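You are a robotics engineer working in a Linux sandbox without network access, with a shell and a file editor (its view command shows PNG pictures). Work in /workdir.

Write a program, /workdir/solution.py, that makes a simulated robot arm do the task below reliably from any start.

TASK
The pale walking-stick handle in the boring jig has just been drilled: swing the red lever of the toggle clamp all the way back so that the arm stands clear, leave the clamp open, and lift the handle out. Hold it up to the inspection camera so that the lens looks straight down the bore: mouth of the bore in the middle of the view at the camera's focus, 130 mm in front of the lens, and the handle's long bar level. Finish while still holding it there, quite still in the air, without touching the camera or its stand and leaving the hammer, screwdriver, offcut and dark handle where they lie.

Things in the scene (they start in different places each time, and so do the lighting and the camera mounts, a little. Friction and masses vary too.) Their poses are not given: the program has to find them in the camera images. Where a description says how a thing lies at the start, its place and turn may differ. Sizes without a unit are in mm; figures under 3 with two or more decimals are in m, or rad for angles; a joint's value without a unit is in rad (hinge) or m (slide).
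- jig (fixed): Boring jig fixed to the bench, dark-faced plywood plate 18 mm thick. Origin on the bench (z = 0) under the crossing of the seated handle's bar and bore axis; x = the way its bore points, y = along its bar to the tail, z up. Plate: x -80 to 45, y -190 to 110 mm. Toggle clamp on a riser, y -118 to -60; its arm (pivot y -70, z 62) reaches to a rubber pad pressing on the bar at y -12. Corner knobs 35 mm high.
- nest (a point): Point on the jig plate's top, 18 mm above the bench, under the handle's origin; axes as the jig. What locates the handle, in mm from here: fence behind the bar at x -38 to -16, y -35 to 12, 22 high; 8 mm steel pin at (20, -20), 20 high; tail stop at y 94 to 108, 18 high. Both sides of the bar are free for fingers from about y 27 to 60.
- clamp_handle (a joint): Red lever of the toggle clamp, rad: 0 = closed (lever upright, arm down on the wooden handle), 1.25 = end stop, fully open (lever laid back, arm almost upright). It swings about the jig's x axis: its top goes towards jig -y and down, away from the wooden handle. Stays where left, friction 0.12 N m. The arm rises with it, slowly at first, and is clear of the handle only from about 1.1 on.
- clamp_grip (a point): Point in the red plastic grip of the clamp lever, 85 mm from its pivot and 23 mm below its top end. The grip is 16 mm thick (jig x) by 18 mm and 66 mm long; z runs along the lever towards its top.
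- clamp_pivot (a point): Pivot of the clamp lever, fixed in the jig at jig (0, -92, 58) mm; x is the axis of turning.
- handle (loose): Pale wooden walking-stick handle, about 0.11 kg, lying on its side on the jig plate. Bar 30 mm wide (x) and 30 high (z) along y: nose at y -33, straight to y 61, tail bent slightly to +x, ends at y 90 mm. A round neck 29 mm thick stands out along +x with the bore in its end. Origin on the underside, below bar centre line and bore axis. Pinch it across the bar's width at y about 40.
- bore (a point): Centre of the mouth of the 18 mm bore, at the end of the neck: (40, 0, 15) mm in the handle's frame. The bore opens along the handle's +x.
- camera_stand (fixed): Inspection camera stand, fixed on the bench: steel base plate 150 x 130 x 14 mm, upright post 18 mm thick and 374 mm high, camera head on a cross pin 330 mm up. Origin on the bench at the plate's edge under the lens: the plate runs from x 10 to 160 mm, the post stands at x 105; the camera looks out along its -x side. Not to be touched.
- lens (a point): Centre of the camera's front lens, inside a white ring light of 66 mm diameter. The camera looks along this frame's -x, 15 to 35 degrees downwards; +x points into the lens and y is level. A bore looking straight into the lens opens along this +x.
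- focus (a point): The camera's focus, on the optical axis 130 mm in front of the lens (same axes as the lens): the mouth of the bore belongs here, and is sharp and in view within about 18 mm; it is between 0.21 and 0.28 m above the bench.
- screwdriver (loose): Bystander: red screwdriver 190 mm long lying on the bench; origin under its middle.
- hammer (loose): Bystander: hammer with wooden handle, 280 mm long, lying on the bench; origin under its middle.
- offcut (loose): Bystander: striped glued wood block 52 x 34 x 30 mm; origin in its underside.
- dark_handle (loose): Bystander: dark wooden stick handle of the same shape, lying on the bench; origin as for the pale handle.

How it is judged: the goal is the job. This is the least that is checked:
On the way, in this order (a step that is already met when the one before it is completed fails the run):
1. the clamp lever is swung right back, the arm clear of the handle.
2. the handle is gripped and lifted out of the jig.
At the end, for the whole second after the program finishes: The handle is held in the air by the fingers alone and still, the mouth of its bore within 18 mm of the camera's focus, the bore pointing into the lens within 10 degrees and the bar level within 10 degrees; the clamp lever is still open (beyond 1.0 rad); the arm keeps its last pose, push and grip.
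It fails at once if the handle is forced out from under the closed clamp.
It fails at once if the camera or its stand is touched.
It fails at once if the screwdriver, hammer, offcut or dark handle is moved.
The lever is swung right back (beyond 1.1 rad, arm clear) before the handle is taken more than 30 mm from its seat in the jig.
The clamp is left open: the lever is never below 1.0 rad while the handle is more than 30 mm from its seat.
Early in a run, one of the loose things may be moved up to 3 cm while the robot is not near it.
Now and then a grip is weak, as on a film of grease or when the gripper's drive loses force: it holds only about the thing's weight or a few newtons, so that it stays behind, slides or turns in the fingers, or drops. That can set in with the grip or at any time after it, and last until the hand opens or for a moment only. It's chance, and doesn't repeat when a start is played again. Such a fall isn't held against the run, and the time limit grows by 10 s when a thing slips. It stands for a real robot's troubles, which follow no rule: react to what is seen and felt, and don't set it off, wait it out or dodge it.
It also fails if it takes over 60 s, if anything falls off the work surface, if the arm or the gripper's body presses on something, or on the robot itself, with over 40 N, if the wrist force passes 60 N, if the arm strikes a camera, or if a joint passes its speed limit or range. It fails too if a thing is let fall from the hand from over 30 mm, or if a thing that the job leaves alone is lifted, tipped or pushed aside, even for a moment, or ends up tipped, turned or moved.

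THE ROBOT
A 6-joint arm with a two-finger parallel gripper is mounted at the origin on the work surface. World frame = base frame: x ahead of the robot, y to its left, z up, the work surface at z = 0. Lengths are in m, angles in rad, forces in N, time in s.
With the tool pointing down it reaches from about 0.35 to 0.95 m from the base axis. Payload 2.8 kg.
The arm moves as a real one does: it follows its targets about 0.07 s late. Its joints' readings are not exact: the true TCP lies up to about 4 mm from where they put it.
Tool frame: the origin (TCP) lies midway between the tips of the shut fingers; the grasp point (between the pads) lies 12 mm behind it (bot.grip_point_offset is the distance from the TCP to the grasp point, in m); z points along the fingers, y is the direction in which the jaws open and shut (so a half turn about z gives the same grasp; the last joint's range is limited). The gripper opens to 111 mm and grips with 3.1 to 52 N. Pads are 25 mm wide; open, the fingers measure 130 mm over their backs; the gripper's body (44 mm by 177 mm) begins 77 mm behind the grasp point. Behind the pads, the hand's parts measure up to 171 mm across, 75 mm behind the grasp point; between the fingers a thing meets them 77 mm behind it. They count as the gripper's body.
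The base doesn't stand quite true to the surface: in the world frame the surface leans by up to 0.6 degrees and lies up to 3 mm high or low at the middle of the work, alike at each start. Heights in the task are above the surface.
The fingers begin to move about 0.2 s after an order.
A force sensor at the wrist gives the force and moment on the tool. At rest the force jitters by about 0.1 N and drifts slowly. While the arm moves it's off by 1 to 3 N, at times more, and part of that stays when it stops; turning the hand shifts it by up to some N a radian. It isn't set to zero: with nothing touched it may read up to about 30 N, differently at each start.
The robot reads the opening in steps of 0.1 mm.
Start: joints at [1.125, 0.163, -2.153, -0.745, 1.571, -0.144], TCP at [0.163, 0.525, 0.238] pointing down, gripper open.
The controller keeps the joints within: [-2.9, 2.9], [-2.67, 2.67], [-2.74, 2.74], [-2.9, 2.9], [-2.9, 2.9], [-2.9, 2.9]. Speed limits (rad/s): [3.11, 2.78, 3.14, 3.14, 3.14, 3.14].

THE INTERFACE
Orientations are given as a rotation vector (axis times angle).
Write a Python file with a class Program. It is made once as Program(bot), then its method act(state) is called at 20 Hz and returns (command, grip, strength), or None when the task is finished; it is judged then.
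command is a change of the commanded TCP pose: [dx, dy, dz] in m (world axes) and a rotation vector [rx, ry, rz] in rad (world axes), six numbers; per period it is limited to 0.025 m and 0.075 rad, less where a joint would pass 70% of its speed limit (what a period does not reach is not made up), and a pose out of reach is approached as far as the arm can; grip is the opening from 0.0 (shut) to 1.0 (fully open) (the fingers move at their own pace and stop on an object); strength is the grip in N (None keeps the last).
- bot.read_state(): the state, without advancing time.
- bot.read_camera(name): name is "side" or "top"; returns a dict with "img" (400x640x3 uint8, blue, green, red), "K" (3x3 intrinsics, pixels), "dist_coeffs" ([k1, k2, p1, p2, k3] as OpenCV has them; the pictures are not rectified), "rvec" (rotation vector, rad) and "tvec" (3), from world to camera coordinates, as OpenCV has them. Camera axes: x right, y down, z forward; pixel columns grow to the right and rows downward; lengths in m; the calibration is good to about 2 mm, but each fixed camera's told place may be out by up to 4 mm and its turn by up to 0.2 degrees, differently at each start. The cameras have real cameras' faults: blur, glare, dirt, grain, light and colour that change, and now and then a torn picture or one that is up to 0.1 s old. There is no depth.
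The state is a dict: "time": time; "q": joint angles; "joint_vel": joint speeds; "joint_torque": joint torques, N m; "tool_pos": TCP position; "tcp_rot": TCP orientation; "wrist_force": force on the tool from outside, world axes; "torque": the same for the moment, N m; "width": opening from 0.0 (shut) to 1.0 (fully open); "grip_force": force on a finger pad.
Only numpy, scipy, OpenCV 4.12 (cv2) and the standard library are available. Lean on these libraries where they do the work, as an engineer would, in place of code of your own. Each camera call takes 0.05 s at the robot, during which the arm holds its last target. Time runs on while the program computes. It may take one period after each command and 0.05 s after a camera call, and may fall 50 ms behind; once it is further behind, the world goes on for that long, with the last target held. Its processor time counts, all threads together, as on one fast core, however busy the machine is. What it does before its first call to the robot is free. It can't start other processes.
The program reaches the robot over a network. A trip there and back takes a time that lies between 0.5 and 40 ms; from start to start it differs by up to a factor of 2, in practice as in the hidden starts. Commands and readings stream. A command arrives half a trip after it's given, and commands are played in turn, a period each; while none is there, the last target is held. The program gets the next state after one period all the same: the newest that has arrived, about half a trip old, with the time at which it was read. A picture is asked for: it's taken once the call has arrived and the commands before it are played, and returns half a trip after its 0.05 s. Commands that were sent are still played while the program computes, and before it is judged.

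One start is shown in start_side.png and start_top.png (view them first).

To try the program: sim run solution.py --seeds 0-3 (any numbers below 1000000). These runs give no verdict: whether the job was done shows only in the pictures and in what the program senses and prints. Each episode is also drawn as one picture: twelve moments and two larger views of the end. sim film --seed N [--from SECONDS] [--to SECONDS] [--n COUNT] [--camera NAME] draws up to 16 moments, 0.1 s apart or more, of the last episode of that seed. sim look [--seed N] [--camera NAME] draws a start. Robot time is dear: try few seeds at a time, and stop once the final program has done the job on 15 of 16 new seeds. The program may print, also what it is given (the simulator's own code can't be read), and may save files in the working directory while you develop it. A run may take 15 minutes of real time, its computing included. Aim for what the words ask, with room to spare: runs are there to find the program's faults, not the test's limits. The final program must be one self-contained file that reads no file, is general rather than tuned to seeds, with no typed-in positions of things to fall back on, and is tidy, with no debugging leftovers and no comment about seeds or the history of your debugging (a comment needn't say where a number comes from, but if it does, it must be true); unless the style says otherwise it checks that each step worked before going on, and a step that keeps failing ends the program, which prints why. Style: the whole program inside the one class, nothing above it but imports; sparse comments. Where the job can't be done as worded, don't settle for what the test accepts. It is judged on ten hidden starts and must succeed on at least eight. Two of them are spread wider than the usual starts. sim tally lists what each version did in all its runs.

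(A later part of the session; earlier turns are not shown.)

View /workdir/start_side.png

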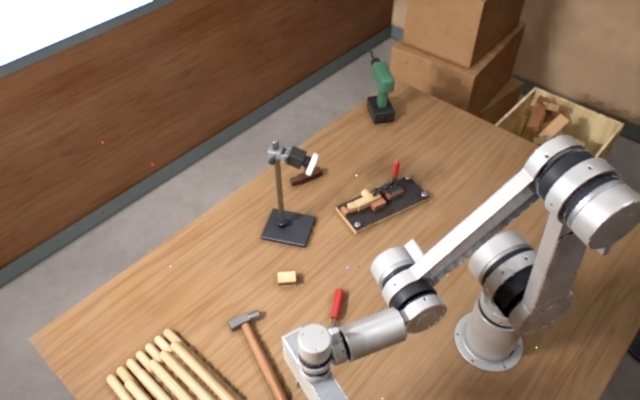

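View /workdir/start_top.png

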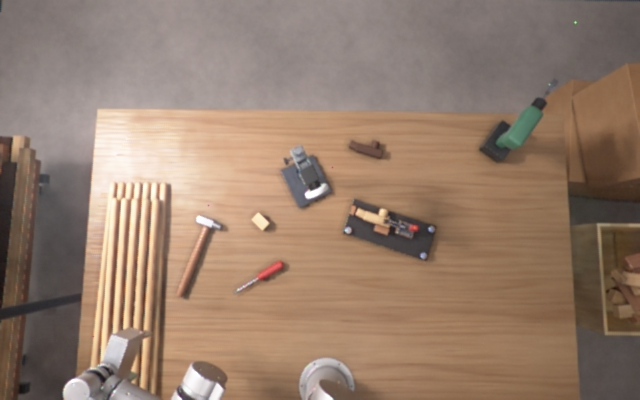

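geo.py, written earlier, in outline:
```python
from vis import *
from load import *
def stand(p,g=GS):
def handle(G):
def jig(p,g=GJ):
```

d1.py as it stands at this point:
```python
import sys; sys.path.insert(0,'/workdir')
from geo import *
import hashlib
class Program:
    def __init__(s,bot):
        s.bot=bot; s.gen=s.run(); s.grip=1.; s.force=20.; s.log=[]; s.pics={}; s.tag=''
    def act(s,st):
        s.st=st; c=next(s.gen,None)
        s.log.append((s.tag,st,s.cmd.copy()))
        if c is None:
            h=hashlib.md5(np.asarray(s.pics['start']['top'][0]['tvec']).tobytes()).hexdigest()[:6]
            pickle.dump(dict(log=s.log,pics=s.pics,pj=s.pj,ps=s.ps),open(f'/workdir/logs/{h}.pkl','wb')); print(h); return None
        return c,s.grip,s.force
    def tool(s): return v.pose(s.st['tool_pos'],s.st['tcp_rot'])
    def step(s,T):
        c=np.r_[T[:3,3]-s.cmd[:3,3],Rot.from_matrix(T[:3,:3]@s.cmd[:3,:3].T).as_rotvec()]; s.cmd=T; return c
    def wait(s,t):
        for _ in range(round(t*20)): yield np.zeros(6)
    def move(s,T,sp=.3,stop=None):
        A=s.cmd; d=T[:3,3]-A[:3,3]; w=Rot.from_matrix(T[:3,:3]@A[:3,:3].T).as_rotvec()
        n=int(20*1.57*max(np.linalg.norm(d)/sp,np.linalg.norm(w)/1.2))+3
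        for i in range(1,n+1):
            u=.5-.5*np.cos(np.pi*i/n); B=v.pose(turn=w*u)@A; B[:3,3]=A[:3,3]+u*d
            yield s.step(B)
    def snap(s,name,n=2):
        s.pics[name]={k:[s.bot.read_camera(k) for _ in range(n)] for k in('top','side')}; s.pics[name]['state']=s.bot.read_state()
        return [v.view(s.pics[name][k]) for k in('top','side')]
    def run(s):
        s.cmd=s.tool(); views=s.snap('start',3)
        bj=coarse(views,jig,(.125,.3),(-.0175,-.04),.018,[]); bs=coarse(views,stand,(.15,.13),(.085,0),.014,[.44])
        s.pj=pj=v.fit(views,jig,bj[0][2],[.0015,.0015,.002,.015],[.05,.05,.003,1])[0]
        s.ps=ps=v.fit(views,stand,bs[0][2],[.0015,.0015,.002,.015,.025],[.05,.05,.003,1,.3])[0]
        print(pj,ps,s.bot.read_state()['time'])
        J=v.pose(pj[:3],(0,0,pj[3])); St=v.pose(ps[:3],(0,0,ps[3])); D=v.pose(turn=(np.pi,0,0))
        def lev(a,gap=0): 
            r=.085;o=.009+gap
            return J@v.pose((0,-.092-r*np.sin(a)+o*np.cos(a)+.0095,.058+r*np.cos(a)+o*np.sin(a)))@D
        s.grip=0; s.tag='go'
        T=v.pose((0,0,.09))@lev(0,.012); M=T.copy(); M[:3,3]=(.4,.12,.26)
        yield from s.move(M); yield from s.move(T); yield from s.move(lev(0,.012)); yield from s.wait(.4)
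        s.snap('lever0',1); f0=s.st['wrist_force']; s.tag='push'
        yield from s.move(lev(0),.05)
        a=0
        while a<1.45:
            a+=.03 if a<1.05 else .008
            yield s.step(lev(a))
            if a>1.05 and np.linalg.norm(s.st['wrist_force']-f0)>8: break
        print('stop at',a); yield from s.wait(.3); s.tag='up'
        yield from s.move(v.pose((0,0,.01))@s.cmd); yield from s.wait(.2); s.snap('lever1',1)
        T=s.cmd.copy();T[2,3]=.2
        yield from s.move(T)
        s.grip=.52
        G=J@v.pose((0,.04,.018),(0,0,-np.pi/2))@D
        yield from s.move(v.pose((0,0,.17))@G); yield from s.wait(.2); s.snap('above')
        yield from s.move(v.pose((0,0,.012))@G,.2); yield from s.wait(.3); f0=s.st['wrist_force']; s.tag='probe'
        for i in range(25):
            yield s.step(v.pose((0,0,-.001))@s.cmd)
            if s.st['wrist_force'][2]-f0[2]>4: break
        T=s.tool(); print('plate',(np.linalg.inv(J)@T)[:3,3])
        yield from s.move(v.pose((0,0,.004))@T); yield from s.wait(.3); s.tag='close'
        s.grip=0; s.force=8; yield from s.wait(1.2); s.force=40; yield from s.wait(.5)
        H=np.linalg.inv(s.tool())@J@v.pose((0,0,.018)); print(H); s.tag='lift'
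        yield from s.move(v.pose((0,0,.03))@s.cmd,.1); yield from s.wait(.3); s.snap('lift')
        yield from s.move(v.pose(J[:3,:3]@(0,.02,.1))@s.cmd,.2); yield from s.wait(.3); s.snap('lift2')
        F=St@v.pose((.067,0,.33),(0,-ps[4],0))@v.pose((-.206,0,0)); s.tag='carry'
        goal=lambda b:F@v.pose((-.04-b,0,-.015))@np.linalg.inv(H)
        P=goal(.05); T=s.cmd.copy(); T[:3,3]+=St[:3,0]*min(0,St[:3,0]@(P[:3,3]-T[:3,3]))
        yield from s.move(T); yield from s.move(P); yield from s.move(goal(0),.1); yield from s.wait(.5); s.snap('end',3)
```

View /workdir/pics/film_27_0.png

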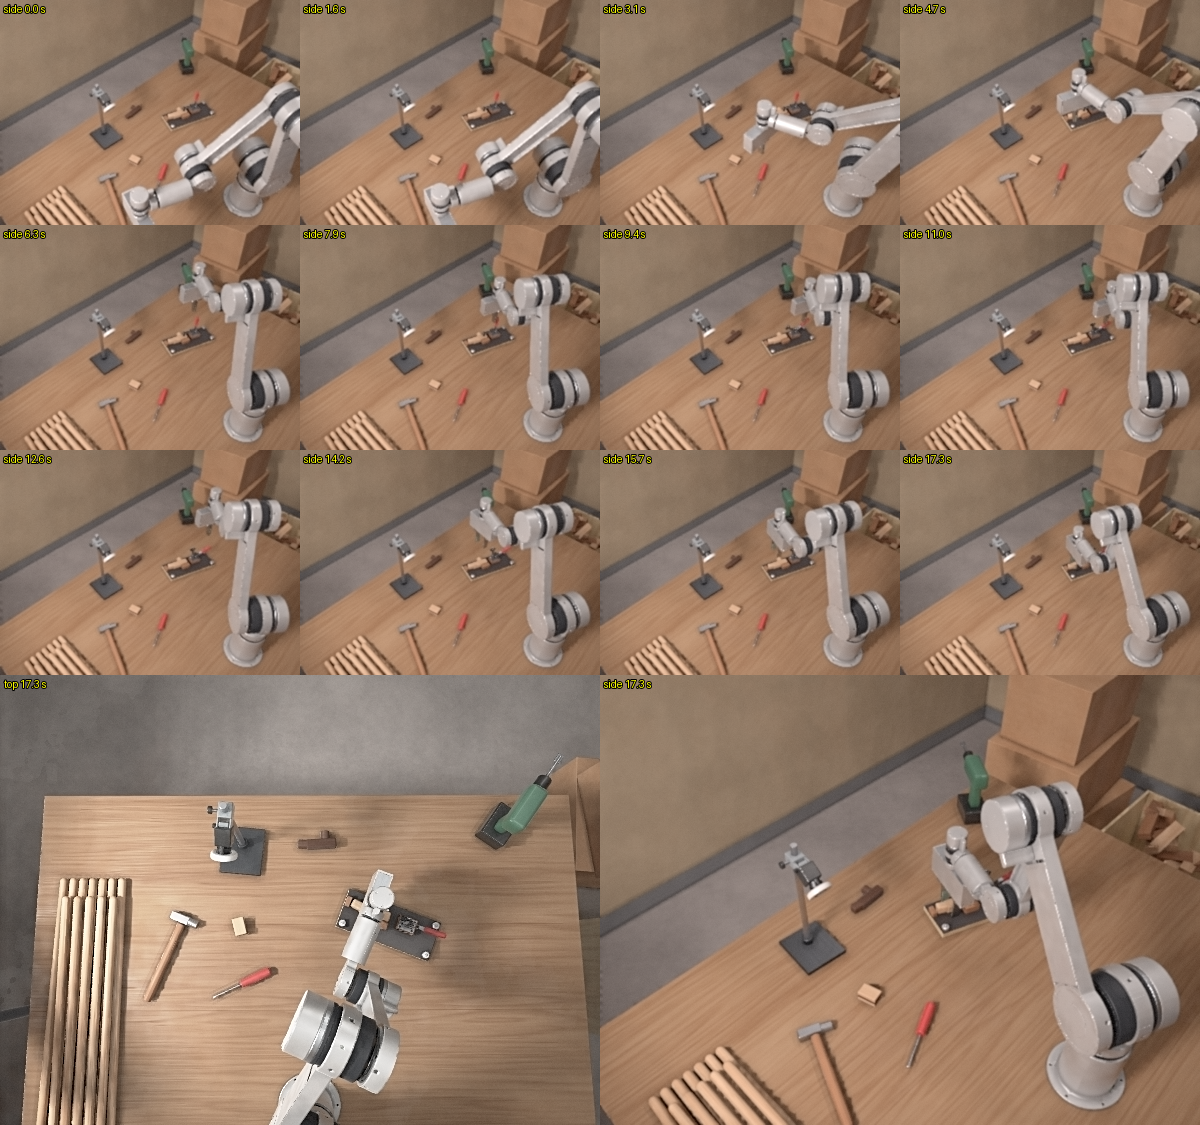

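```bash
cd /workdir; python3 - <<'E'
s=open('d1.py').read()
s=s.replace("s.log.append((s.tag,st,s.cmd.copy()))","s.log.append((s.tag,st,s.cmd.copy())); pickle.dump(s.log[-1],s.f); s.f.flush()")
s=s.replace("s.tag=''","s.tag=''; s.f=open('/workdir/logs/cur.pkl','wb')")
s=s.replace("for i in range(25):","for i in range(50):").replace("(0,0,-.001)","(0,0,-.0004)")
s=s.replace("yield from s.move(v.pose((0,0,.004))@T); ","yield s.step(v.pose((0,0,.003))@s.cmd); yield from s.move(v.pose((0,0,.004))@T); ")
open('d1.py','w').write(s)
E
sim run d1.py --seeds 0; cat > pl.py <<'E'
import pickle,numpy as np,sys
np.set_printoptions(precision=2,suppress=True,linewidth=200)
f=open('logs/cur.pkl','rb');L=[]
try:
    while 1: L.append(pickle.load(f))
except EOFError: pass
for i,(t,s,c) in enumerate(L):
    if t in('probe','close') or i%4==0 or (t=='push' and L[min(i+12,len(L)-1)][0]!='push'):
        print(t,'%.2f'%s['time'],s['tool_pos']*1000,(c[:3,3]-s['tool_pos'])*1000,s['wrist_force']-L[0][1]['wrist_force'],(s['torque']-L[0][1]['torque'])*100,'%.1f %.1f'%(s['width']*111,s['grip_force']))
E
python3 pl.py
```

```text
seed 0: ran (29.07 s, 0.82 s of it while the program computed)
  peaks (forces smoothed over 0.04 s; joint_speed as a share of its limit): {'wrist_N': 39.89, 'joint_speed': 0.43}
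  printed:
    [ 0.56361975 -0.21417622 -0.00106719 -0.37318754] [ 0.68484829  0.21448044 -0.00127078 -0.09522743  0.56579572] 1.2083
    stop at 1.266000000000001
    plate [0.00016085 0.04031462 0.02279764]
    [[ 8.82585253e-05 -9.99992628e-01  3.83872087e-03  4.06958164e-02]
     [-9.99999131e-01 -9.33064694e-05 -1.31484760e-03  8.39758468e-04]
     [ 1.31519608e-03 -3.83860149e-03 -9.99991768e-01  9.89408527e-03]
     [ 0.00000000e+00  0.00000000e+00  0.00000000e+00  1.00000000e+00]]
    bc8b86
seed 0 drawn, picture: /workdir/pics/film_28_0.png
1 run
go 0.00 [163.29 524.73 237.84] [ 0.22 -0.37  0.02] [0. 0. 0.] [0. 0. 0.] 111.0 0.0
go 1.41 [163.48 524.71 238.28] [ 5.17 -9.14  0.06] [-0.32  0.92 -0.79] [ 2.2   1.87 -0.63] 111.0 0.0
go 1.61 [170.57 512.32 239.21] [  9.79 -16.77   0.22] [0.08 1.67 0.45] [ 1.31  0.55 -0.01] 94.7 0.0
go 1.81 [185.07 487.98 240.76] [ 12.88 -22.52   0.32] [ 0.07  0.8  -0.99] [-1.3   1.15  0.34] 70.2 0.0
go 2.01 [204.47 455.22 242.74] [ 15.94 -28.16   0.45] [ 1.89 -0.88 -0.01] [-4.35  0.79  1.43] 45.6 0.0
go 2.21 [229.06 416.25 246.74] [ 17.37 -33.68  -1.12] [-0.3  -1.02  0.06] [-7.35  1.66  1.09] 21.0 0.0
go 2.41 [256.22 370.78 249.96] [ 18.28 -36.19  -1.71] [ 3.83 -1.34 -0.42] [-12.82   0.93   1.4 ] 1.1 0.0
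go 2.61 [284.75 322.17 252.93] [ 18.22 -36.28  -2.02] [ 3.03 -2.82 -0.61] [-16.73   1.42   2.15] 0.4 0.0
go 2.81 [313.27 273.56 255.87] [ 16.95 -34.25  -2.4 ] [ 4.4  -3.34 -0.72] [-19.85   4.48   2.1 ] 0.4 0.0
go 3.01 [340.04 227.76 258.49] [ 14.59 -30.2   -2.73] [ 1.99 -6.44  0.31] [-24.18   6.9    3.26] 0.4 0.0
go 3.21 [361.81 186.99 258.69] [ 13.   -23.92  -1.05] [ 3.81 -6.23 -0.01] [-25.52   6.68   3.97] 0.4 0.0
go 3.41 [378.1  154.3  260.03] [ 11.47 -16.48  -1.  ] [ 3.13 -6.36  0.58] [-27.99  10.88   5.88] 0.4 0.0
go 3.61 [391.53 132.16 261.86] [ 6.53 -8.85 -2.04] [ 4.   -6.03 -1.8 ] [-28.84  12.93   6.5 ] 0.4 0.0
go 3.81 [398.98 121.45 260.65] [ 1.18 -1.9  -0.68] [ 4.48 -6.95 -0.44] [-29.84   9.64   6.05] 0.4 0.0
go 4.01 [400.66 118.56 260.49] [ 3.42 -9.86 -1.3 ] [ 3.77 -5.4  -0.06] [-22.81  14.08   6.  ] 0.4 0.0
go 4.21 [405.05 103.38 258.51] [  7.87 -19.2   -1.07] [ 4.96 -6.31  0.39] [-23.35  10.19   6.62] 0.4 0.0
go 4.41 [414.95  74.82 256.  ] [ 11.09 -27.02  -1.18] [ 2.88 -4.91  0.07] [-23.12  11.88   7.47] 0.4 0.0
go 4.61 [429.16  35.58 253.46] [ 13.31 -33.33  -1.9 ] [ 4.41 -5.68  0.01] [-24.95  12.81   6.47] 0.4 0.0
go 4.81 [446.3  -11.96 250.15] [ 14.68 -37.12  -2.28] [ 3.82 -7.57 -0.48] [-25.48  11.14   7.63] 0.4 0.0
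go 5.01 [465.09 -64.26 246.3 ] [ 15.13 -38.11  -2.24] [ 5.39 -7.27  0.02] [-25.88  11.74   7.18] 0.4 0.0
go 5.21 [ 484.13 -117.44  242.22] [ 14.6  -36.26  -1.85] [ 4.47 -8.17 -0.94] [-27.57  10.77   6.  ] 0.4 0.0
go 5.41 [ 502.03 -167.53  238.31] [ 13.12 -31.71  -1.2 ] [ 3.08 -5.27 -1.73] [-28.69  10.88   6.04] 0.4 0.0
go 5.61 [ 518.48 -211.38  235.95] [  9.8  -24.24  -1.45] [ 4.2  -6.03  0.23] [-28.6   11.92   6.88] 0.4 0.0
go 5.81 [ 531.35 -245.31  234.45] [  5.77 -14.83  -1.71] [ 4.71 -6.97  0.38] [-26.41  12.28   6.84] 0.4 0.0
go 6.01 [ 538.75 -265.27  232.7 ] [ 2.28 -5.72 -0.74] [ 4.38 -6.01  0.3 ] [-28.55  11.31   7.22] 0.4 0.0
go 6.21 [ 541.12 -271.37  231.99] [  0.07  -0.07 -13.24] [ 3.71 -6.63 -0.04] [-26.58  13.14   6.65] 0.4 0.0
go 6.41 [ 544.52 -273.66  215.92] [ -3.32   2.22 -40.64] [ 3.72 -6.57  0.8 ] [-26.48  12.12   7.36] 0.4 0.0
go 6.61 [ 543.27 -272.83  166.54] [ -2.07   1.39 -23.07] [ 3.33 -6.76 -0.66] [-25.14  11.37   6.73] 0.4 0.0
go 6.81 [ 541.65 -271.73  140.02] [-0.45  0.29  1.91] [ 3.91 -6.71 -1.29] [-26.71  12.53   6.66] 0.4 0.0
go 7.01 [ 541.45 -271.59  140.86] [-0.26  0.15  1.07] [ 3.81 -6.48 -0.08] [-27.5   11.56   6.22] 0.4 0.0
push 7.37 [ 541.28 -271.42  142.51] [-0.98 -2.32 -0.57] [ 4.14 -6.29 -0.13] [-25.92  11.95   7.57] 0.4 0.0
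push 7.57 [ 539.86 -274.27  142.5 ] [-2.14 -6.04 -0.57] [ 4.41 -5.92 -0.43] [-25.55  10.57   6.22] 0.4 0.0
push 7.77 [ 536.49 -280.81  142.51] [-0.6  -4.18 -0.34] [ 3.96 -6.2  -0.09] [-26.94  11.41   5.87] 0.4 0.0
push 7.97 [ 533.69 -286.17  142.53] [-1.54 -8.37 -0.21] [ 3.6  -6.04 -0.36] [-24.36  15.21   7.76] 0.4 0.0
push 8.17 [ 531.7  -297.19  145.32] [-3.27 -6.84 -4.07] [ 3.18 -4.38 -1.1 ] [17.36 15.47  5.63] 0.4 0.9
push 8.37 [ 528.35 -307.01  143.81] [-3.55 -6.33 -4.84] [ 4.66 -5.98  2.51] [ 1.05 -4.52  5.91] 0.4 1.1
push 8.57 [ 523.52 -315.33  138.38] [-2.25 -6.99 -2.87] [ 5.98 -5.72  2.11] [ -9.68 -17.57   6.94] 0.4 1.1
push 8.77 [ 519.6  -323.92  133.9 ] [-1.67 -6.94 -2.99] [ 4.32 -4.98  2.4 ] [ 0.66 27.11  6.33] 0.4 1.1
push 8.97 [ 516.65 -332.55  129.27] [-1.84 -6.27 -4.01] [ 2.19 -5.75  2.78] [ 7.22 40.42  4.06] 0.4 1.0
push 9.17 [ 513.92 -340.52  123.61] [-1.95 -5.57 -4.99] [ 2.92 -4.96  1.78] [ 4.17 41.14  5.28] 0.4 1.0
push 9.37 [ 511.34 -347.75  116.93] [-1.91 -4.82 -5.84] [ 2.78 -5.14  1.98] [-4.9  41.91  4.36] 0.4 1.0
push 9.57 [ 508.97 -354.09  109.27] [-0.97 -2.14 -3.36] [ 2.63 -6.43  2.58] [-21.4   47.28   5.43] 0.4 1.0
push 9.77 [ 507.91 -356.41  105.32] [-0.46 -1.24 -1.67] [ 3.6  -6.25  1.36] [-20.69  20.03   5.34] 0.4 0.6
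push 9.97 [ 507.6  -357.48  103.87] [-0.68 -1.52 -2.53] [ 2.84 -5.34  0.81] [-3.04 24.29  6.06] 0.4 0.6
push 10.17 [ 506.86 -358.91  101.21] [-0.45 -1.38 -2.23] [ 4.91 -6.05  1.39] [-31.04  -6.26   6.78] 0.4 0.7
push 10.37 [ 506.46 -360.3    98.84] [-0.52 -1.21 -2.26] [ 3.74 -6.05  1.01] [-11.31  17.96   7.35] 0.4 0.6
push 10.57 [ 505.98 -361.49   96.43] [-0.5  -1.16 -2.3 ] [ 3.77 -5.82  1.16] [-10.13  17.37   5.94] 0.4 0.6
push 10.62 [ 505.87 -361.79   95.83] [-0.49 -1.14 -2.31] [ 4.   -5.89  1.18] [-10.92  16.86   5.08] 0.4 0.6
push 10.67 [ 505.76 -362.07   95.21] [-0.48 -1.13 -2.32] [ 4.33 -5.99  1.61] [-11.4   17.48   6.44] 0.4 0.6
push 10.72 [ 505.64 -362.35   94.6 ] [-0.48 -1.12 -2.33] [ 3.92 -5.87  1.84] [-11.21  17.74   5.76] 0.4 0.6
push 10.77 [ 505.54 -362.62   93.98] [-0.47 -1.1  -2.33] [ 3.42 -5.81  1.43] [-10.7   17.5    6.33] 0.4 0.6
push 10.82 [ 505.52 -362.89   93.46] [-0.56 -1.09 -2.43] [ 2.35 -2.39  6.91] [61.4  45.82  4.12] 0.4 3.8
push 10.87 [ 505.66 -363.09   93.11] [-0.7  -0.9  -2.09] [-2.92  4.78 16.75] [198.37 154.57  -0.62] 0.4 9.2
push 10.92 [ 505.79 -363.23   92.88] [-0.82 -0.76 -1.85] [-7.92 10.11 24.82] [300.65 271.68  -5.51] 0.4 13.5
push 10.97 [ 505.86 -363.3    92.73] [-0.89 -0.68 -1.7 ] [-11.72  13.43  29.97] [360.54 347.16  -6.86] 0.4 16.3
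push 11.02 [ 505.88 -363.31   92.72] [-0.91 -0.67 -1.7 ] [-12.32  13.88  30.09] [371.42 359.54  -7.95] 0.4 16.4
push 11.07 [ 505.88 -363.32   92.72] [-0.91 -0.67 -1.7 ] [-12.32  13.98  30.11] [372.49 359.16  -7.22] 0.4 16.4
push 11.12 [ 505.87 -363.31   92.72] [-0.91 -0.67 -1.69] [-12.45  13.87  30.12] [371.53 359.01  -7.35] 0.4 16.4
up 11.17 [ 505.88 -363.31   92.72] [-0.91 -0.67 -0.23] [-12.47  13.89  30.18] [371.79 360.06  -8.2 ] 0.4 16.4
up 11.37 [ 505.46 -362.93   93.51] [-0.49 -1.06  7.52] [ 3.31 -0.75  4.22] [89.13 19.98  3.93] 0.4 3.1
up 11.57 [ 505.49 -364.11   99.82] [-0.53  0.12  2.65] [ 3.97 -6.19  0.  ] [-26.41  11.62   6.85] 0.4 0.0
up 11.92 [ 503.68 -362.47  104.55] [ 1.29 -1.51 28.41] [ 5.11 -6.54 -0.67] [-25.04  10.24   5.96] 0.4 0.0
up 12.12 [ 504.39 -363.13  144.29] [ 0.58 -0.85 34.33] [ 4.48 -7.17  0.03] [-27.25  10.33   6.96] 0.4 0.0
up 12.32 [ 505.8  -364.45  192.21] [-0.84  0.46  7.79] [ 4.46 -5.98  0.43] [-25.62  12.51   7.12] 0.4 0.0
up 12.52 [ 505.71 -364.36  204.76] [ 0.74  4.17 -5.03] [ 4.41 -5.94  0.06] [-24.69  11.27   7.19] 0.4 0.0
up 12.72 [ 506.66 -362.98  204.72] [ 4.12 13.84 -5.75] [ 3.35 -7.59 -0.25] [-28.88  15.02   7.39] 10.9 0.0
up 12.92 [ 511.17 -349.96  201.05] [ 6.43 18.26 -3.31] [ 3.69 -8.11 -0.58] [-30.09  15.11   7.77] 35.1 0.0
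up 13.12 [ 518.25 -330.4   196.38] [ 8.12 21.09 -0.2 ] [ 2.26 -7.33  0.52] [-29.23  18.75   7.69] 56.2 0.0
up 13.32 [ 527.63 -306.8   194.05] [ 8.75 23.03  0.35] [ 2.92 -9.64 -0.12] [-28.54  23.51  10.67] 57.7 0.0
up 13.52 [ 538.19 -280.72  192.49] [ 8.6  23.57  0.05] [ 0.62 -7.9  -0.15] [-26.91  25.76  11.52] 57.7 0.0
up 13.72 [ 548.79 -254.28  190.74] [ 8.01 22.68  0.01] [-0.11 -8.97 -0.67] [-25.31  28.35  12.84] 57.7 0.0
up 13.92 [ 558.99 -229.48  190.24] [ 6.58 20.27 -1.06] [ -1.46 -11.7   -0.45] [-23.01  32.06  12.92] 57.7 0.0
up 14.12 [ 567.77 -208.41  190.78] [ 4.62 16.63 -2.81] [ -0.99 -10.26   0.52] [-19.25  35.2   13.89] 57.7 0.0
up 14.32 [ 573.85 -192.48  191.22] [ 2.87 11.76 -4.02] [ -2.26 -10.13   0.43] [-16.36  35.69  12.79] 57.7 0.0
up 14.52 [ 576.86 -183.07  189.94] [ 1.34  6.14 -3.01] [-2.22 -9.67  0.31] [-14.27  36.74  14.4 ] 57.7 0.0
up 14.72 [ 579.11 -179.58  189.84] [-0.91  2.65 -2.91] [ -2.53 -10.39  -0.19] [-14.73  37.35  13.95] 57.7 0.0
up 15.21 [ 578.69 -176.71  187.32] [-0.49 -0.22 -8.79] [ -2.66 -10.52   0.55] [-17.72  37.65  13.75] 57.7 0.0
up 15.41 [ 578.91 -176.71  174.9 ] [ -0.7   -0.22 -19.8 ] [ -2.37 -10.9    1.38] [-14.43  38.34  14.55] 57.7 0.0
up 15.61 [ 578.54 -176.55  146.84] [ -0.34  -0.38 -25.19] [ -1.14 -10.48   0.52] [-14.83  35.7   13.97] 57.7 0.0
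up 15.81 [ 578.32 -176.46  111.35] [ -0.12  -0.47 -26.08] [ -2.38 -10.08   0.63] [-15.59  36.39  13.71] 57.7 0.0
up 16.01 [ 577.82 -176.23   74.61] [  0.38  -0.7  -20.89] [ -3.16 -10.08   1.1 ] [-14.68  35.89  13.59] 57.7 0.0
up 16.21 [ 576.6  -175.67   44.29] [  1.61  -1.26 -10.59] [ -2.13 -11.19  -0.82] [-14.41  36.27  13.42] 57.7 0.0
up 16.41 [ 574.89 -174.89   27.73] [ 3.32 -2.04  1.2 ] [ -2.84 -10.64  -0.23] [-14.82  36.11  13.52] 57.7 0.0
up 16.61 [ 575.86 -175.51   27.14] [ 2.34 -1.42  1.8 ] [ -2.21 -10.13  -0.15] [-15.37  35.32  14.23] 57.7 0.0
probe 16.71 [ 576.77 -175.93   27.68] [ 1.43 -1.    0.85] [-2.59 -9.79 -0.09] [-14.84  37.51  13.73] 57.7 0.0
probe 16.76 [ 577.03 -176.05   27.84] [ 1.17 -0.88  0.29] [-2.64 -9.88 -0.17] [-14.14  37.37  14.26] 57.7 0.0
probe 16.81 [ 577.24 -176.14   27.96] [ 0.96 -0.79 -0.23] [-2.49 -9.99 -0.21] [-14.29  35.19  13.99] 57.7 0.0
probe 16.86 [ 577.49 -176.26   28.14] [ 0.71 -0.67 -0.81] [ -2.33 -10.27  -0.36] [-14.12  37.36  14.43] 57.7 0.0
probe 16.91 [ 578.04 -176.51   28.63] [ 0.16 -0.42 -1.7 ] [ -1.99 -10.53  -0.11] [-15.8   35.83  14.37] 57.7 0.0
probe 16.96 [ 578.45 -176.69   28.98] [-0.24 -0.24 -2.45] [ -2.51 -10.76  -0.25] [-16.88  37.02  14.48] 57.7 0.0
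probe 17.01 [ 578.76 -176.83   29.24] [-0.55 -0.09 -3.11] [ -2.25 -10.84   0.04] [-16.97  37.23  14.62] 57.7 0.0
probe 17.06 [ 579.06 -176.97   29.51] [-0.86  0.04 -3.78] [ -2.23 -10.49   0.33] [-14.87  38.08  14.37] 57.7 0.0
probe 17.11 [ 579.31 -177.08   29.57] [-1.1   0.15 -4.24] [ -2.36 -10.09   0.8 ] [-15.29  36.36  14.62] 57.7 0.0
probe 17.16 [ 579.32 -177.09   29.1 ] [-1.12  0.16 -4.17] [-2.57 -9.91  0.56] [-15.01  37.91  12.67] 57.7 0.0
probe 17.21 [ 579.13 -177.     28.24] [-0.93  0.08 -3.71] [ -2.35 -10.34  -0.25] [-14.84  37.    13.22] 57.7 0.0
probe 17.26 [ 578.86 -176.88   27.23] [-0.66 -0.05 -3.09] [ -2.53 -10.51  -0.05] [-15.97  38.02  14.12] 57.7 0.0
probe 17.31 [ 578.62 -176.77   26.27] [-0.42 -0.16 -2.54] [ -2.94 -10.3   -0.21] [-16.19  37.33  14.63] 57.7 0.0
probe 17.36 [ 578.45 -176.69   25.46] [-0.25 -0.23 -2.13] [ -2.66 -10.65  -0.24] [-15.65  37.76  13.06] 57.7 0.0
probe 17.41 [ 578.37 -176.66   24.84] [-0.17 -0.27 -1.9 ] [ -2.38 -10.55  -0.41] [-16.29  36.5   14.2 ] 57.7 0.0
probe 17.46 [ 578.34 -176.64   24.33] [-0.14 -0.29 -1.8 ] [ -2.58 -10.59  -0.33] [-16.39  37.31  13.64] 57.7 0.0
probe 17.51 [ 578.35 -176.65   23.92] [-0.15 -0.28 -1.78] [ -2.53 -10.77  -0.52] [-17.55  37.22  13.3 ] 57.7 0.0
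probe 17.56 [ 578.37 -176.65   23.53] [-0.16 -0.28 -1.8 ] [ -2.8  -10.42  -0.76] [-16.66  38.28  13.54] 57.7 0.0
probe 17.61 [ 578.38 -176.66   23.14] [-0.17 -0.27 -1.81] [ -2.64 -10.1   -0.55] [-15.13  37.93  13.59] 57.7 0.0
probe 17.66 [ 578.39 -176.66   22.75] [-0.18 -0.27 -1.82] [ -2.88 -10.19  -0.36] [-15.79  38.45  13.49] 57.7 0.0
probe 17.71 [ 578.38 -176.67   22.34] [-0.18 -0.26 -1.81] [ -3.09 -10.32  -0.3 ] [-14.87  38.33  12.29] 57.7 0.0
probe 17.76 [ 578.37 -176.65   21.92] [-0.17 -0.28 -1.79] [ -2.94 -10.13  -0.28] [-13.96  38.74  13.44] 57.7 0.0
probe 17.81 [ 578.47 -176.7    21.73] [-0.26 -0.23  1.4 ] [-16.41  -4.59  22.25] [130.68 388.13  13.56] 57.7 11.2
probe 17.86 [ 578.56 -176.74   21.71] [-0.29 -0.13  2.08] [-24.24  -0.95  32.01] [212.79 581.87  11.66] 57.9 16.1
probe 17.91 [ 578.57 -176.74   21.71] [-0.16 -0.01  3.37] [-22.75  -1.71  30.14] [196.78 543.64  12.4 ] 58.0 15.1
probe 17.96 [ 578.56 -176.73   21.77] [-0.09  0.04  3.96] [-18.99  -3.19  18.15] [149.53 426.7   12.4 ] 58.0 9.2
probe 18.01 [ 578.81 -176.83   22.17] [-0.34  0.14  3.56] [-2.73 -9.72 -0.75] [-12.94  37.33  14.31] 57.9 0.0
probe 18.06 [ 579.09 -176.68   22.79] [-0.62 -0.01  2.94] [ -2.28 -10.21   0.28] [-15.92  35.79  13.34] 57.7 0.0
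probe 18.11 [ 578.95 -176.26   23.15] [-0.48 -0.43  2.58] [ -2.49 -10.06  -0.06] [-13.88  37.06  12.86] 57.7 0.0
probe 18.16 [ 578.99 -176.07   23.75] [-0.52 -0.62  1.98] [ -2.46 -10.19  -0.38] [-12.67  36.21  13.93] 57.7 0.0
probe 18.21 [ 579.14 -176.08   24.46] [-0.67 -0.62  1.27] [ -2.92 -10.45  -0.42] [-14.9   38.14  13.69] 57.7 0.0
probe 18.26 [ 579.28 -176.12   25.08] [-0.81 -0.57  0.65] [ -2.68 -10.48  -0.15] [-15.72  38.48  13.65] 57.7 0.0
close 18.31 [ 579.33 -176.25   25.57] [-0.86 -0.44  0.16] [ -2.33 -10.56   0.07] [-14.76  36.5   14.09] 57.7 0.0
close 18.36 [ 579.35 -176.4    25.94] [-0.88 -0.29 -0.21] [ -2.4  -10.61   0.22] [-16.56  36.96  12.9 ] 57.7 0.0
close 18.41 [ 579.39 -176.42   26.19] [-0.92 -0.28 -0.46] [ -2.47 -10.56   0.11] [-15.88  37.21  13.13] 57.7 0.0
close 18.46 [ 579.41 -176.43   26.36] [-0.94 -0.27 -0.63] [ -2.44 -10.59   0.04] [-16.47  36.99  13.93] 57.7 0.0
close 18.51 [ 579.4  -176.43   26.46] [-0.94 -0.27 -0.73] [ -2.42 -10.45   0.11] [-16.52  36.55  14.4 ] 57.7 0.0
close 18.56 [ 579.4  -176.42   26.54] [-0.94 -0.27 -0.81] [ -2.57 -10.51   0.27] [-15.73  35.97  12.53] 56.9 0.0
close 18.61 [ 579.39 -176.42   26.58] [-0.92 -0.27 -0.85] [ -2.45 -10.51   0.1 ] [-16.67  36.45  13.03] 52.7 0.0
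close 18.66 [ 579.35 -176.5    26.61] [-0.88 -0.2  -0.88] [ -2.28 -10.39  -0.2 ] [-15.63  37.27  13.32] 47.3 0.0
close 18.71 [ 579.31 -176.58   26.64] [-0.84 -0.12 -0.91] [ -2.44 -10.27   0.11] [-15.39  37.35  13.81] 41.4 0.0
close 18.76 [ 579.3  -176.58   26.66] [-0.84 -0.12 -0.93] [ -2.52 -10.31   0.05] [-14.43  36.98  13.6 ] 35.3 0.0
close 18.81 [ 579.3  -176.57   26.67] [-0.83 -0.12 -0.94] [ -1.67 -10.2   -0.4 ] [-16.89  29.04  15.12] 30.1 8.0
close 18.86 [ 579.27 -176.57   26.66] [-0.81 -0.13 -0.93] [ -2.26 -10.31  -0.38] [-15.9   35.44  13.33] 30.1 7.9
close 18.91 [ 579.27 -176.57   26.67] [-0.8  -0.13 -0.94] [ -2.17 -10.45  -0.5 ] [-15.58  34.47  14.2 ] 30.1 7.9
close 18.96 [ 579.26 -176.56   26.66] [-0.79 -0.13 -0.93] [ -2.26 -10.47  -0.48] [-16.26  34.86  14.34] 30.1 7.9
close 19.01 [ 579.26 -176.56   26.66] [-0.79 -0.13 -0.93] [ -2.3  -10.46  -0.71] [-16.78  34.99  14.31] 30.1 7.9
close 19.06 [ 579.26 -176.56   26.66] [-0.79 -0.14 -0.93] [ -2.34 -10.5   -0.57] [-16.44  34.4   13.96] 30.1 7.9
close 19.11 [ 579.25 -176.56   26.67] [-0.78 -0.14 -0.94] [ -2.24 -10.53  -0.65] [-15.62  35.4   13.46] 30.1 7.9
close 19.16 [ 579.25 -176.55   26.67] [-0.78 -0.14 -0.94] [ -2.32 -10.42  -0.78] [-15.36  34.57  14.36] 30.1 7.9
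close 19.21 [ 579.25 -176.55   26.67] [-0.78 -0.14 -0.94] [ -2.29 -10.44  -0.91] [-15.24  35.34  13.89] 30.1 7.9
close 19.26 [ 579.24 -176.56   26.67] [-0.77 -0.14 -0.94] [ -2.35 -10.34  -0.9 ] [-14.75  36.22  14.78] 30.1 7.9
close 19.31 [ 579.25 -176.55   26.67] [-0.78 -0.15 -0.94] [ -2.28 -10.4   -0.94] [-15.18  36.05  14.1 ] 30.1 7.9
close 19.36 [ 579.24 -176.55   26.66] [-0.77 -0.15 -0.93] [ -2.45 -10.41  -1.13] [-14.92  36.2   13.9 ] 30.1 7.9
close 19.41 [ 579.24 -176.55   26.67] [-0.77 -0.15 -0.93] [ -2.37 -10.36  -0.93] [-14.45  35.87  15.5 ] 30.1 7.9
close 19.46 [ 579.24 -176.55   26.67] [-0.77 -0.15 -0.94] [ -2.36 -10.37  -0.96] [-14.91  37.31  14.26] 30.1 7.9
close 19.51 [ 579.24 -176.54   26.67] [-0.77 -0.15 -0.94] [ -2.32 -10.46  -1.03] [-13.75  35.2   14.38] 30.1 7.9
close 19.56 [ 579.24 -176.55   26.67] [-0.77 -0.14 -0.94] [ -2.16 -10.42  -0.93] [-13.63  34.47  14.96] 29.9 39.8
close 19.61 [ 579.24 -176.55   26.67] [-0.77 -0.14 -0.94] [ -2.31 -10.26  -1.16] [-13.52  37.17  13.98] 29.9 39.8
close 19.66 [ 579.24 -176.55   26.67] [-0.77 -0.15 -0.94] [ -2.4  -10.18  -1.04] [-14.34  37.6   14.04] 29.9 39.8
close 19.71 [ 579.23 -176.55   26.67] [-0.76 -0.15 -0.94] [ -2.4  -10.26  -0.95] [-14.91  37.28  13.6 ] 29.9 39.8
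close 19.76 [ 579.24 -176.55   26.68] [-0.77 -0.15 -0.94] [ -2.3  -10.27  -1.19] [-13.74  37.12  14.6 ] 29.9 39.8
close 19.81 [ 579.24 -176.55   26.67] [-0.77 -0.15 -0.94] [ -2.19 -10.26  -1.11] [-13.28  36.46  13.89] 29.9 39.8
close 19.86 [ 579.24 -176.55   26.67] [-0.77 -0.15 -0.94] [ -2.29 -10.29  -0.93] [-13.5   37.44  14.11] 29.9 39.8
close 19.91 [ 579.24 -176.55   26.67] [-0.77 -0.15 -0.94] [ -2.33 -10.31  -1.1 ] [-14.58  37.86  14.36] 29.9 39.8
close 19.96 [ 579.24 -176.55   26.68] [-0.77 -0.14 -0.95] [ -2.32 -10.28  -0.96] [-13.82  37.52  12.98] 29.9 39.8
lift 20.01 [ 579.24 -176.55   26.67] [-0.77 -0.15 -0.43] [ -2.42 -10.28  -1.15] [-12.79  37.24  14.3 ] 29.9 39.8
lift 20.21 [ 578.41 -176.17   27.73] [ 0.06 -0.53  9.12] [ -2.8  -10.32  -1.5 ] [-12.35  35.3   13.63] 29.9 39.8
lift 20.41 [ 578.66 -176.29   42.09] [-0.19 -0.41  9.25] [-2.4  -9.75 -1.46] [-12.83  35.43  13.75] 29.9 39.8
lift 20.61 [ 579.75 -176.77   57.2 ] [-1.28  0.08 -1.47] [ -1.82 -10.03  -1.2 ] [-10.98  37.55  13.85] 29.9 39.8
lift 20.81 [ 579.34 -176.59   58.45] [-0.87 -0.1  -2.72] [ -2.53 -10.08  -1.27] [-11.12  36.65  14.21] 29.9 39.8
lift 21.31 [ 578.9  -176.39   57.24] [0.01 0.82 4.51] [-2.67 -9.9  -1.54] [-9.85 37.82 15.  ] 29.9 39.8
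lift 21.51 [ 576.18 -173.45   60.32] [ 4.47  2.32 25.33] [-3.03 -9.82 -3.21] [-12.9   36.06  13.61] 29.9 39.8
lift 21.71 [ 577.69 -167.68   90.6 ] [ 5.31  2.58 27.4 ] [ -2.83 -10.64  -1.67] [-12.99  34.56  12.93] 29.9 39.8
lift 21.91 [ 578.9  -161.12  122.73] [ 6.09  1.08 22.45] [ -2.26 -10.26   0.71] [-12.57  34.92  14.08] 29.9 39.8
lift 22.11 [ 581.59 -157.12  147.62] [ 4.17 -0.96  8.11] [ -2.24 -10.55  -0.69] [-11.45  36.31  13.02] 29.9 39.8
lift 22.31 [ 584.52 -157.08  155.51] [ 1.24 -0.99  0.22] [-2.38 -9.9  -1.22] [-12.53  35.93  13.95] 29.9 39.8
carry 22.81 [ 585.87 -157.64  156.7 ] [-5.11  0.05 -0.97] [ -2.37 -10.12  -1.35] [-11.88  34.22  14.95] 29.9 39.8
carry 23.01 [ 575.28 -153.49  153.02] [-29.46  -0.77   2.71] [-2.96 -8.97 -1.87] [-10.59  27.31  13.57] 29.9 39.8
carry 23.21 [ 534.35 -148.06  153.6 ] [-35.3   -1.73   2.13] [-2.85 -9.29 -0.77] [-13.4   32.47  13.43] 29.9 39.8
carry 23.41 [ 490.57 -144.61  155.6 ] [-19.16  -2.54   0.13] [ -2.81 -10.27  -0.94] [-11.72  42.63  13.64] 29.9 39.8
carry 23.61 [ 472.49 -144.06  157.07] [-1.95  1.23 -1.23] [ -2.55 -10.56  -1.52] [-15.06  39.9   14.  ] 29.9 39.8
carry 23.81 [ 471.2  -141.75  157.46] [ 1.1  17.24 -1.17] [ -1.57 -10.83  -1.53] [-18.8   39.37  13.03] 29.9 39.8
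carry 24.01 [ 473.44 -119.21  159.31] [ 1.88 26.32 -2.24] [ -2.66 -10.12  -1.24] [-14.58  43.4   13.48] 29.9 39.8
carry 24.21 [477.34 -84.29 161.24] [ 2.05 34.06 -3.13] [ -2.14 -10.64  -0.64] [-11.31  49.21  14.3 ] 29.9 39.8
carry 24.41 [482.27 -37.97 162.58] [ 1.96 38.41 -3.21] [ -2.24 -10.62  -1.15] [-7.8  60.87 14.27] 29.9 39.8
carry 24.61 [487.43  14.37 163.84] [ 2.06 41.16 -3.12] [ -0.43 -10.8    0.03] [-9.26 69.3  14.96] 29.9 39.8
carry 24.81 [492.4   70.17 164.41] [ 2.4  40.94 -2.33] [-3.12 -9.76 -1.13] [-7.58 77.57 15.44] 29.9 39.8
carry 25.01 [493.33 124.8  162.45] [ 6.45 38.44  0.91] [ -2.43 -12.21  -1.48] [-6.96 91.06 15.46] 29.9 39.8
carry 25.21 [498.54 175.09 163.57] [ 5.53 33.12  0.9 ] [  0.11 -11.78   0.13] [-7.34 99.66 16.11] 29.9 39.8
carry 25.41 [502.79 217.38 164.61] [ 4.59 25.45  0.72] [-1.58 -8.65 -1.23] [ -5.79 106.78  16.38] 29.9 39.8
carry 25.61 [506.07 248.6  165.49] [ 3.4  16.03  0.38] [ -0.49 -11.02  -1.63] [ -8.33 114.34  16.49] 29.9 39.8
carry 25.81 [509.16 267.93 166.25] [ 1.02  4.15 -0.21] [ -1.09 -10.26  -0.9 ] [ -7.25 115.52  17.46] 29.9 39.8
carry 26.01 [510.4  272.51 166.74] [ 4.69 -0.9   2.44] [ -1.24 -10.56  -0.36] [ -9.88 118.07  15.64] 29.9 39.8
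carry 26.21 [516.22 274.   168.63] [11.32 -3.57  8.49] [ -1.42 -10.81  -2.17] [ -8.67 123.68  15.71] 29.9 39.8
carry 26.41 [531.59 271.73 180.78] [10.1  -2.66  5.37] [ -0.14 -11.14  -0.7 ] [ -9.33 117.59  15.27] 29.9 39.8
carry 26.61 [545.69 269.25 190.06] [ 5.24 -1.06  1.99] [-1.02 -9.99 -0.12] [-10.12 115.66  14.09] 29.9 39.8
carry 26.81 [552.38 268.32 193.86] [-0.19 -0.25 -1.01] [ -0.78 -10.67  -0.86] [-10.65 114.12  15.17] 29.9 39.8
carry 27.01 [552.56 268.33 193.78] [-0.37 -0.26 -0.93] [ -0.8  -10.67  -0.84] [-10.52 117.41  14.12] 29.9 39.8
carry 27.21 [552.56 268.34 193.78] [-0.37 -0.27 -0.93] [ -0.97 -10.57  -0.94] [ -9.9  118.49  14.96] 29.9 39.8
```

```bash
cd /workdir; python3 - <<'E'
from geo import *
d=pickle.load(open('logs/bc8b86.pkl','rb'))
rows=[]
for n in('top','side'):
    row=[]
    for k in('above','lift','lift2','end'):
        w=v.view(d['pics'][k][n]); p=d['pics'][k]['state']['tool_pos']
        if k=='above': p=p-(0,.04,.12)
        u=v.project(w,p).astype(int)
        row.append(cv2.resize(np.clip(w['img'][u[1]-60:u[1]+60,u[0]-60:u[0]+60],0,255),None,fx=4,fy=4,interpolation=cv2.INTER_CUBIC))
    rows.append(np.hstack(row))
cv2.imwrite('z.png',np.vstack(rows))
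# bench height as the cameras see it
res=pickle.load(open('res.pkl','rb')); Z=[]
for i in range(24):
    dd=load(i); views=[v.view(dd[n]) for n in('top','side')]
    Z.append((v.fit(views,jig,res[i][0],[.0015,.0015,.002,.015],[.05,.05,.05,1])[0][2],v.fit(views,stand,res[i][1],[.0015,.0015,.002,.015,.025],[.05,.05,.05,1,.3])[0][2]))
print(np.mean(Z,0),np.std(Z,0))
# kinematics
from scipy.optimize import least_squares
q=np.array([l[1]['q'] for l in d['log']])[::4]; P=np.array([l[1]['tool_pos'] for l in d['log']])[::4]; W=Rot.from_rotvec([l[1]['tcp_rot'] for l in d['log']][::4])
print(q.min(0),q.max(0)); print(q[::12].round(2)); print(P[::12].round(3))
E
```

View /workdir/z.png

```text
[0.00083038 0.00165418] [0.00659141 0.00545719]
[-0.75178193 -0.24412987 -2.59328799 -2.04530763  1.27476659 -0.37859003] [ 1.1245982   0.78096091 -1.9931885  -0.65164458  1.57605455  2.06304322]
[[ 1.12  0.16 -2.15 -0.74  1.57 -0.14]
 [ 0.13 -0.23 -2.45 -0.66  1.57  0.46]
 [-0.59  0.28 -2.02 -0.73  1.57 -0.21]
 [-0.67  0.49 -2.07 -0.99  1.57 -0.3 ]
 [-0.75  0.62 -2.06 -1.11  1.57 -0.38]
 [-0.61  0.37 -2.04 -0.83  1.57  0.51]
 [-0.43  0.72 -2.12 -1.26  1.57  1.52]
 [-0.43  0.77 -2.11 -1.31  1.57  1.52]
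 [-0.43  0.69 -2.12 -1.23  1.57  1.52]
 [-0.41  0.26 -2.45 -1.19  1.57  1.52]
 [ 0.45  0.68 -2.36 -1.97  1.28  2.04]]
[[ 0.163  0.525  0.238]
 [ 0.392  0.132  0.262]
 [ 0.539 -0.265  0.233]
 [ 0.524 -0.315  0.138]
 [ 0.506 -0.363  0.093]
 [ 0.538 -0.281  0.192]
 [ 0.577 -0.176  0.044]
 [ 0.579 -0.176  0.027]
 [ 0.579 -0.176  0.057]
 [ 0.473 -0.119  0.159]
 [ 0.532  0.272  0.181]]
[ WARN:0@0.356] global loadsave.cpp:1063 imwrite_ Unsupported depth image for selected encoder is fallbacked to CV_8U.
```

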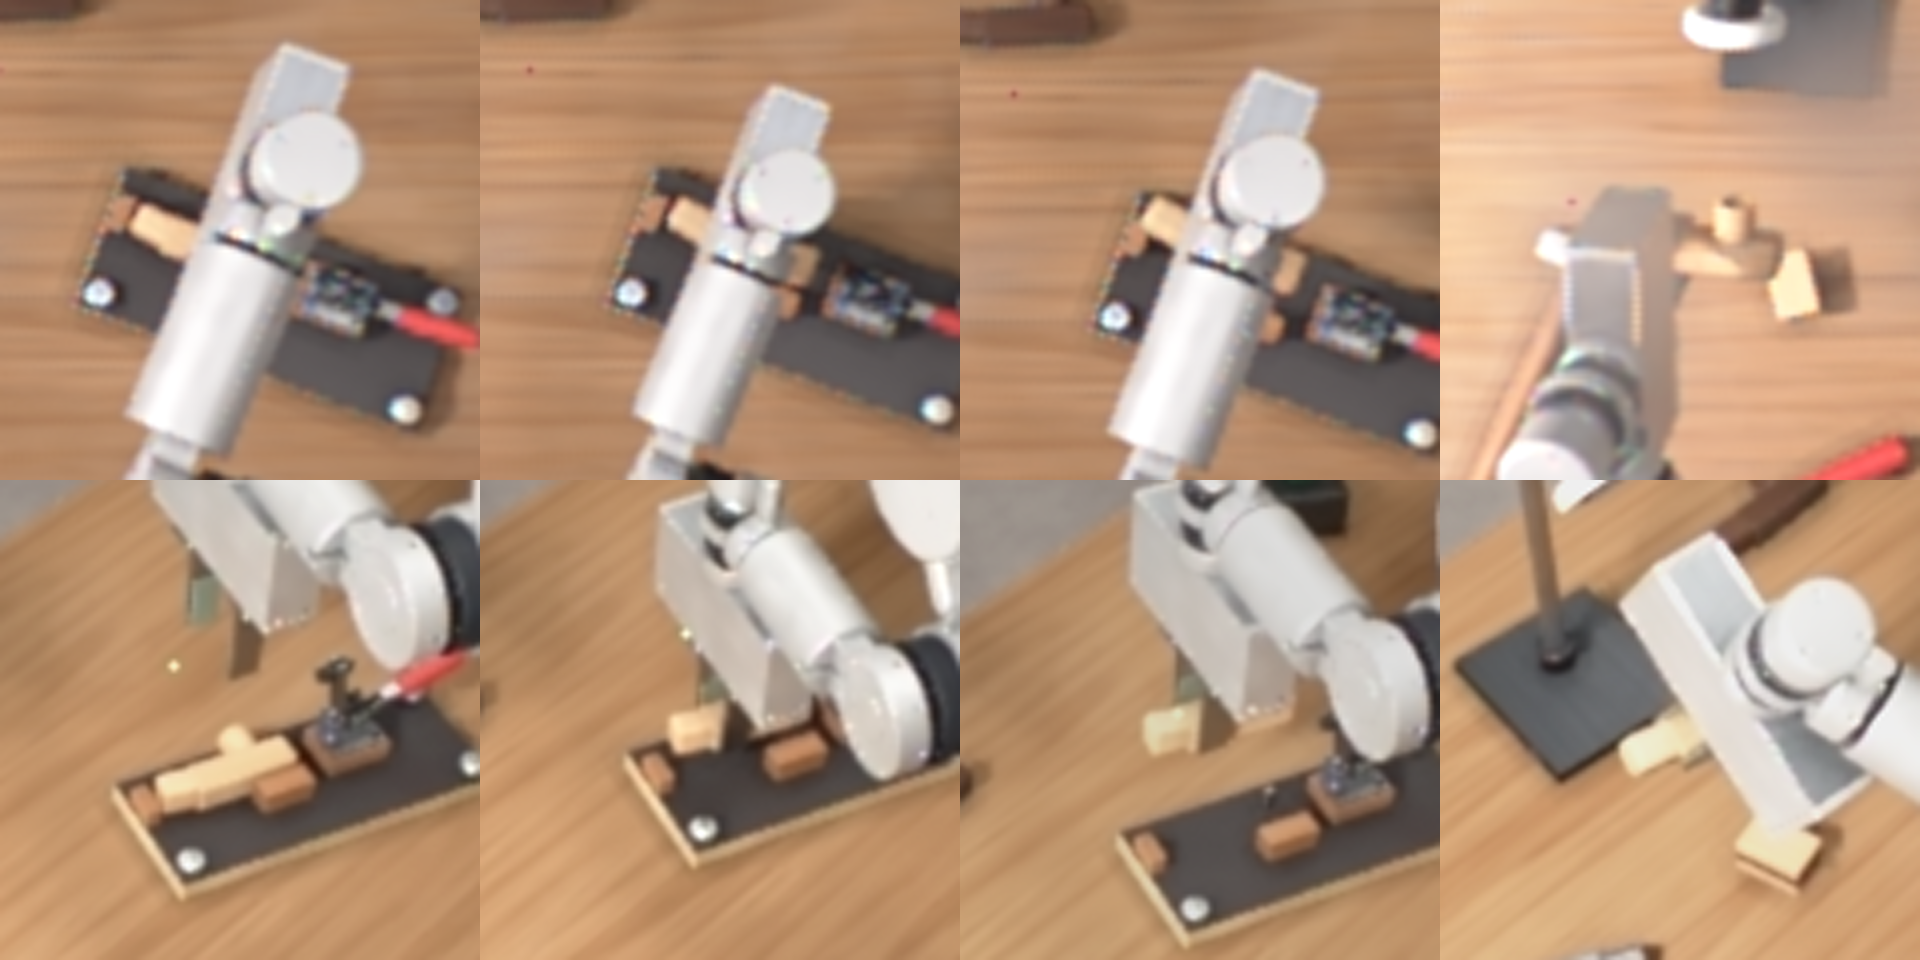

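```bash
cd /workdir; cat > kin.py <<'E'
from geo import *
from scipy.optimize import least_squares
def fk(q,L,frames=False):
    h,a,b,c,off,d,e=L
    T=v.pose((0,0,h),(0,0,q[0]))@v.pose((0,off,0),(0,q[1],0)); F=[T]
    T=T@v.pose((0,0,a),(0,-q[2],0)); F.append(T)
    T=T@v.pose((0,0,b),(0,q[3],0)); F.append(T)
    T=T@v.pose((0,0,c),(0,0,SG[0]*(q[4]-np.pi/2))); F.append(T)
    T=T@v.pose(turn=(0,np.pi/2,0))@v.pose((0,e,d),(0,0,q[5]+SG[1])); F.append(T)
    return F if frames else T
SG=[1,np.pi]
if __name__=='__main__':
    d=pickle.load(open('logs/bc8b86.pkl','rb'))
    S_=[l[1] for l in d['log']][::5]
    for sg in([1,0],[1,np.pi],[-1,0],[-1,np.pi]):
        SG[:]=sg
        def res(L): 
            o=[]
            for s in S_:
                T=fk(s['q'],L); o+=list(T[:3,3]-s['tool_pos'])+list(Rot.from_matrix(T[:3,:3]@Rot.from_rotvec(s['tcp_rot']).as_matrix().T).as_rotvec()*.2)
            return o
        r=least_squares(res,[.2,.5,.4,.1,.08,.3,0]); print(sg,r.x.round(4),np.abs(r.fun).max())
E
python3 kin.py
```

```text
[1, 0] [0.2974 0.4162 0.3506 0.2192 0.0791 0.2319 0.    ] 0.628318530171318
[1, 3.141592653589793] [0.2974 0.4162 0.3506 0.2192 0.0791 0.2319 0.    ] 6.892017512249993e-11
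[-1, 0] [ 0.1126  0.4055  0.2997  0.2551  0.1335  0.0787 -0.0623] 0.628318530715048
[-1, 3.141592653589793] [ 0.1126  0.4055  0.2997  0.2551  0.1335  0.0787 -0.0623] 0.09311646844103211
```

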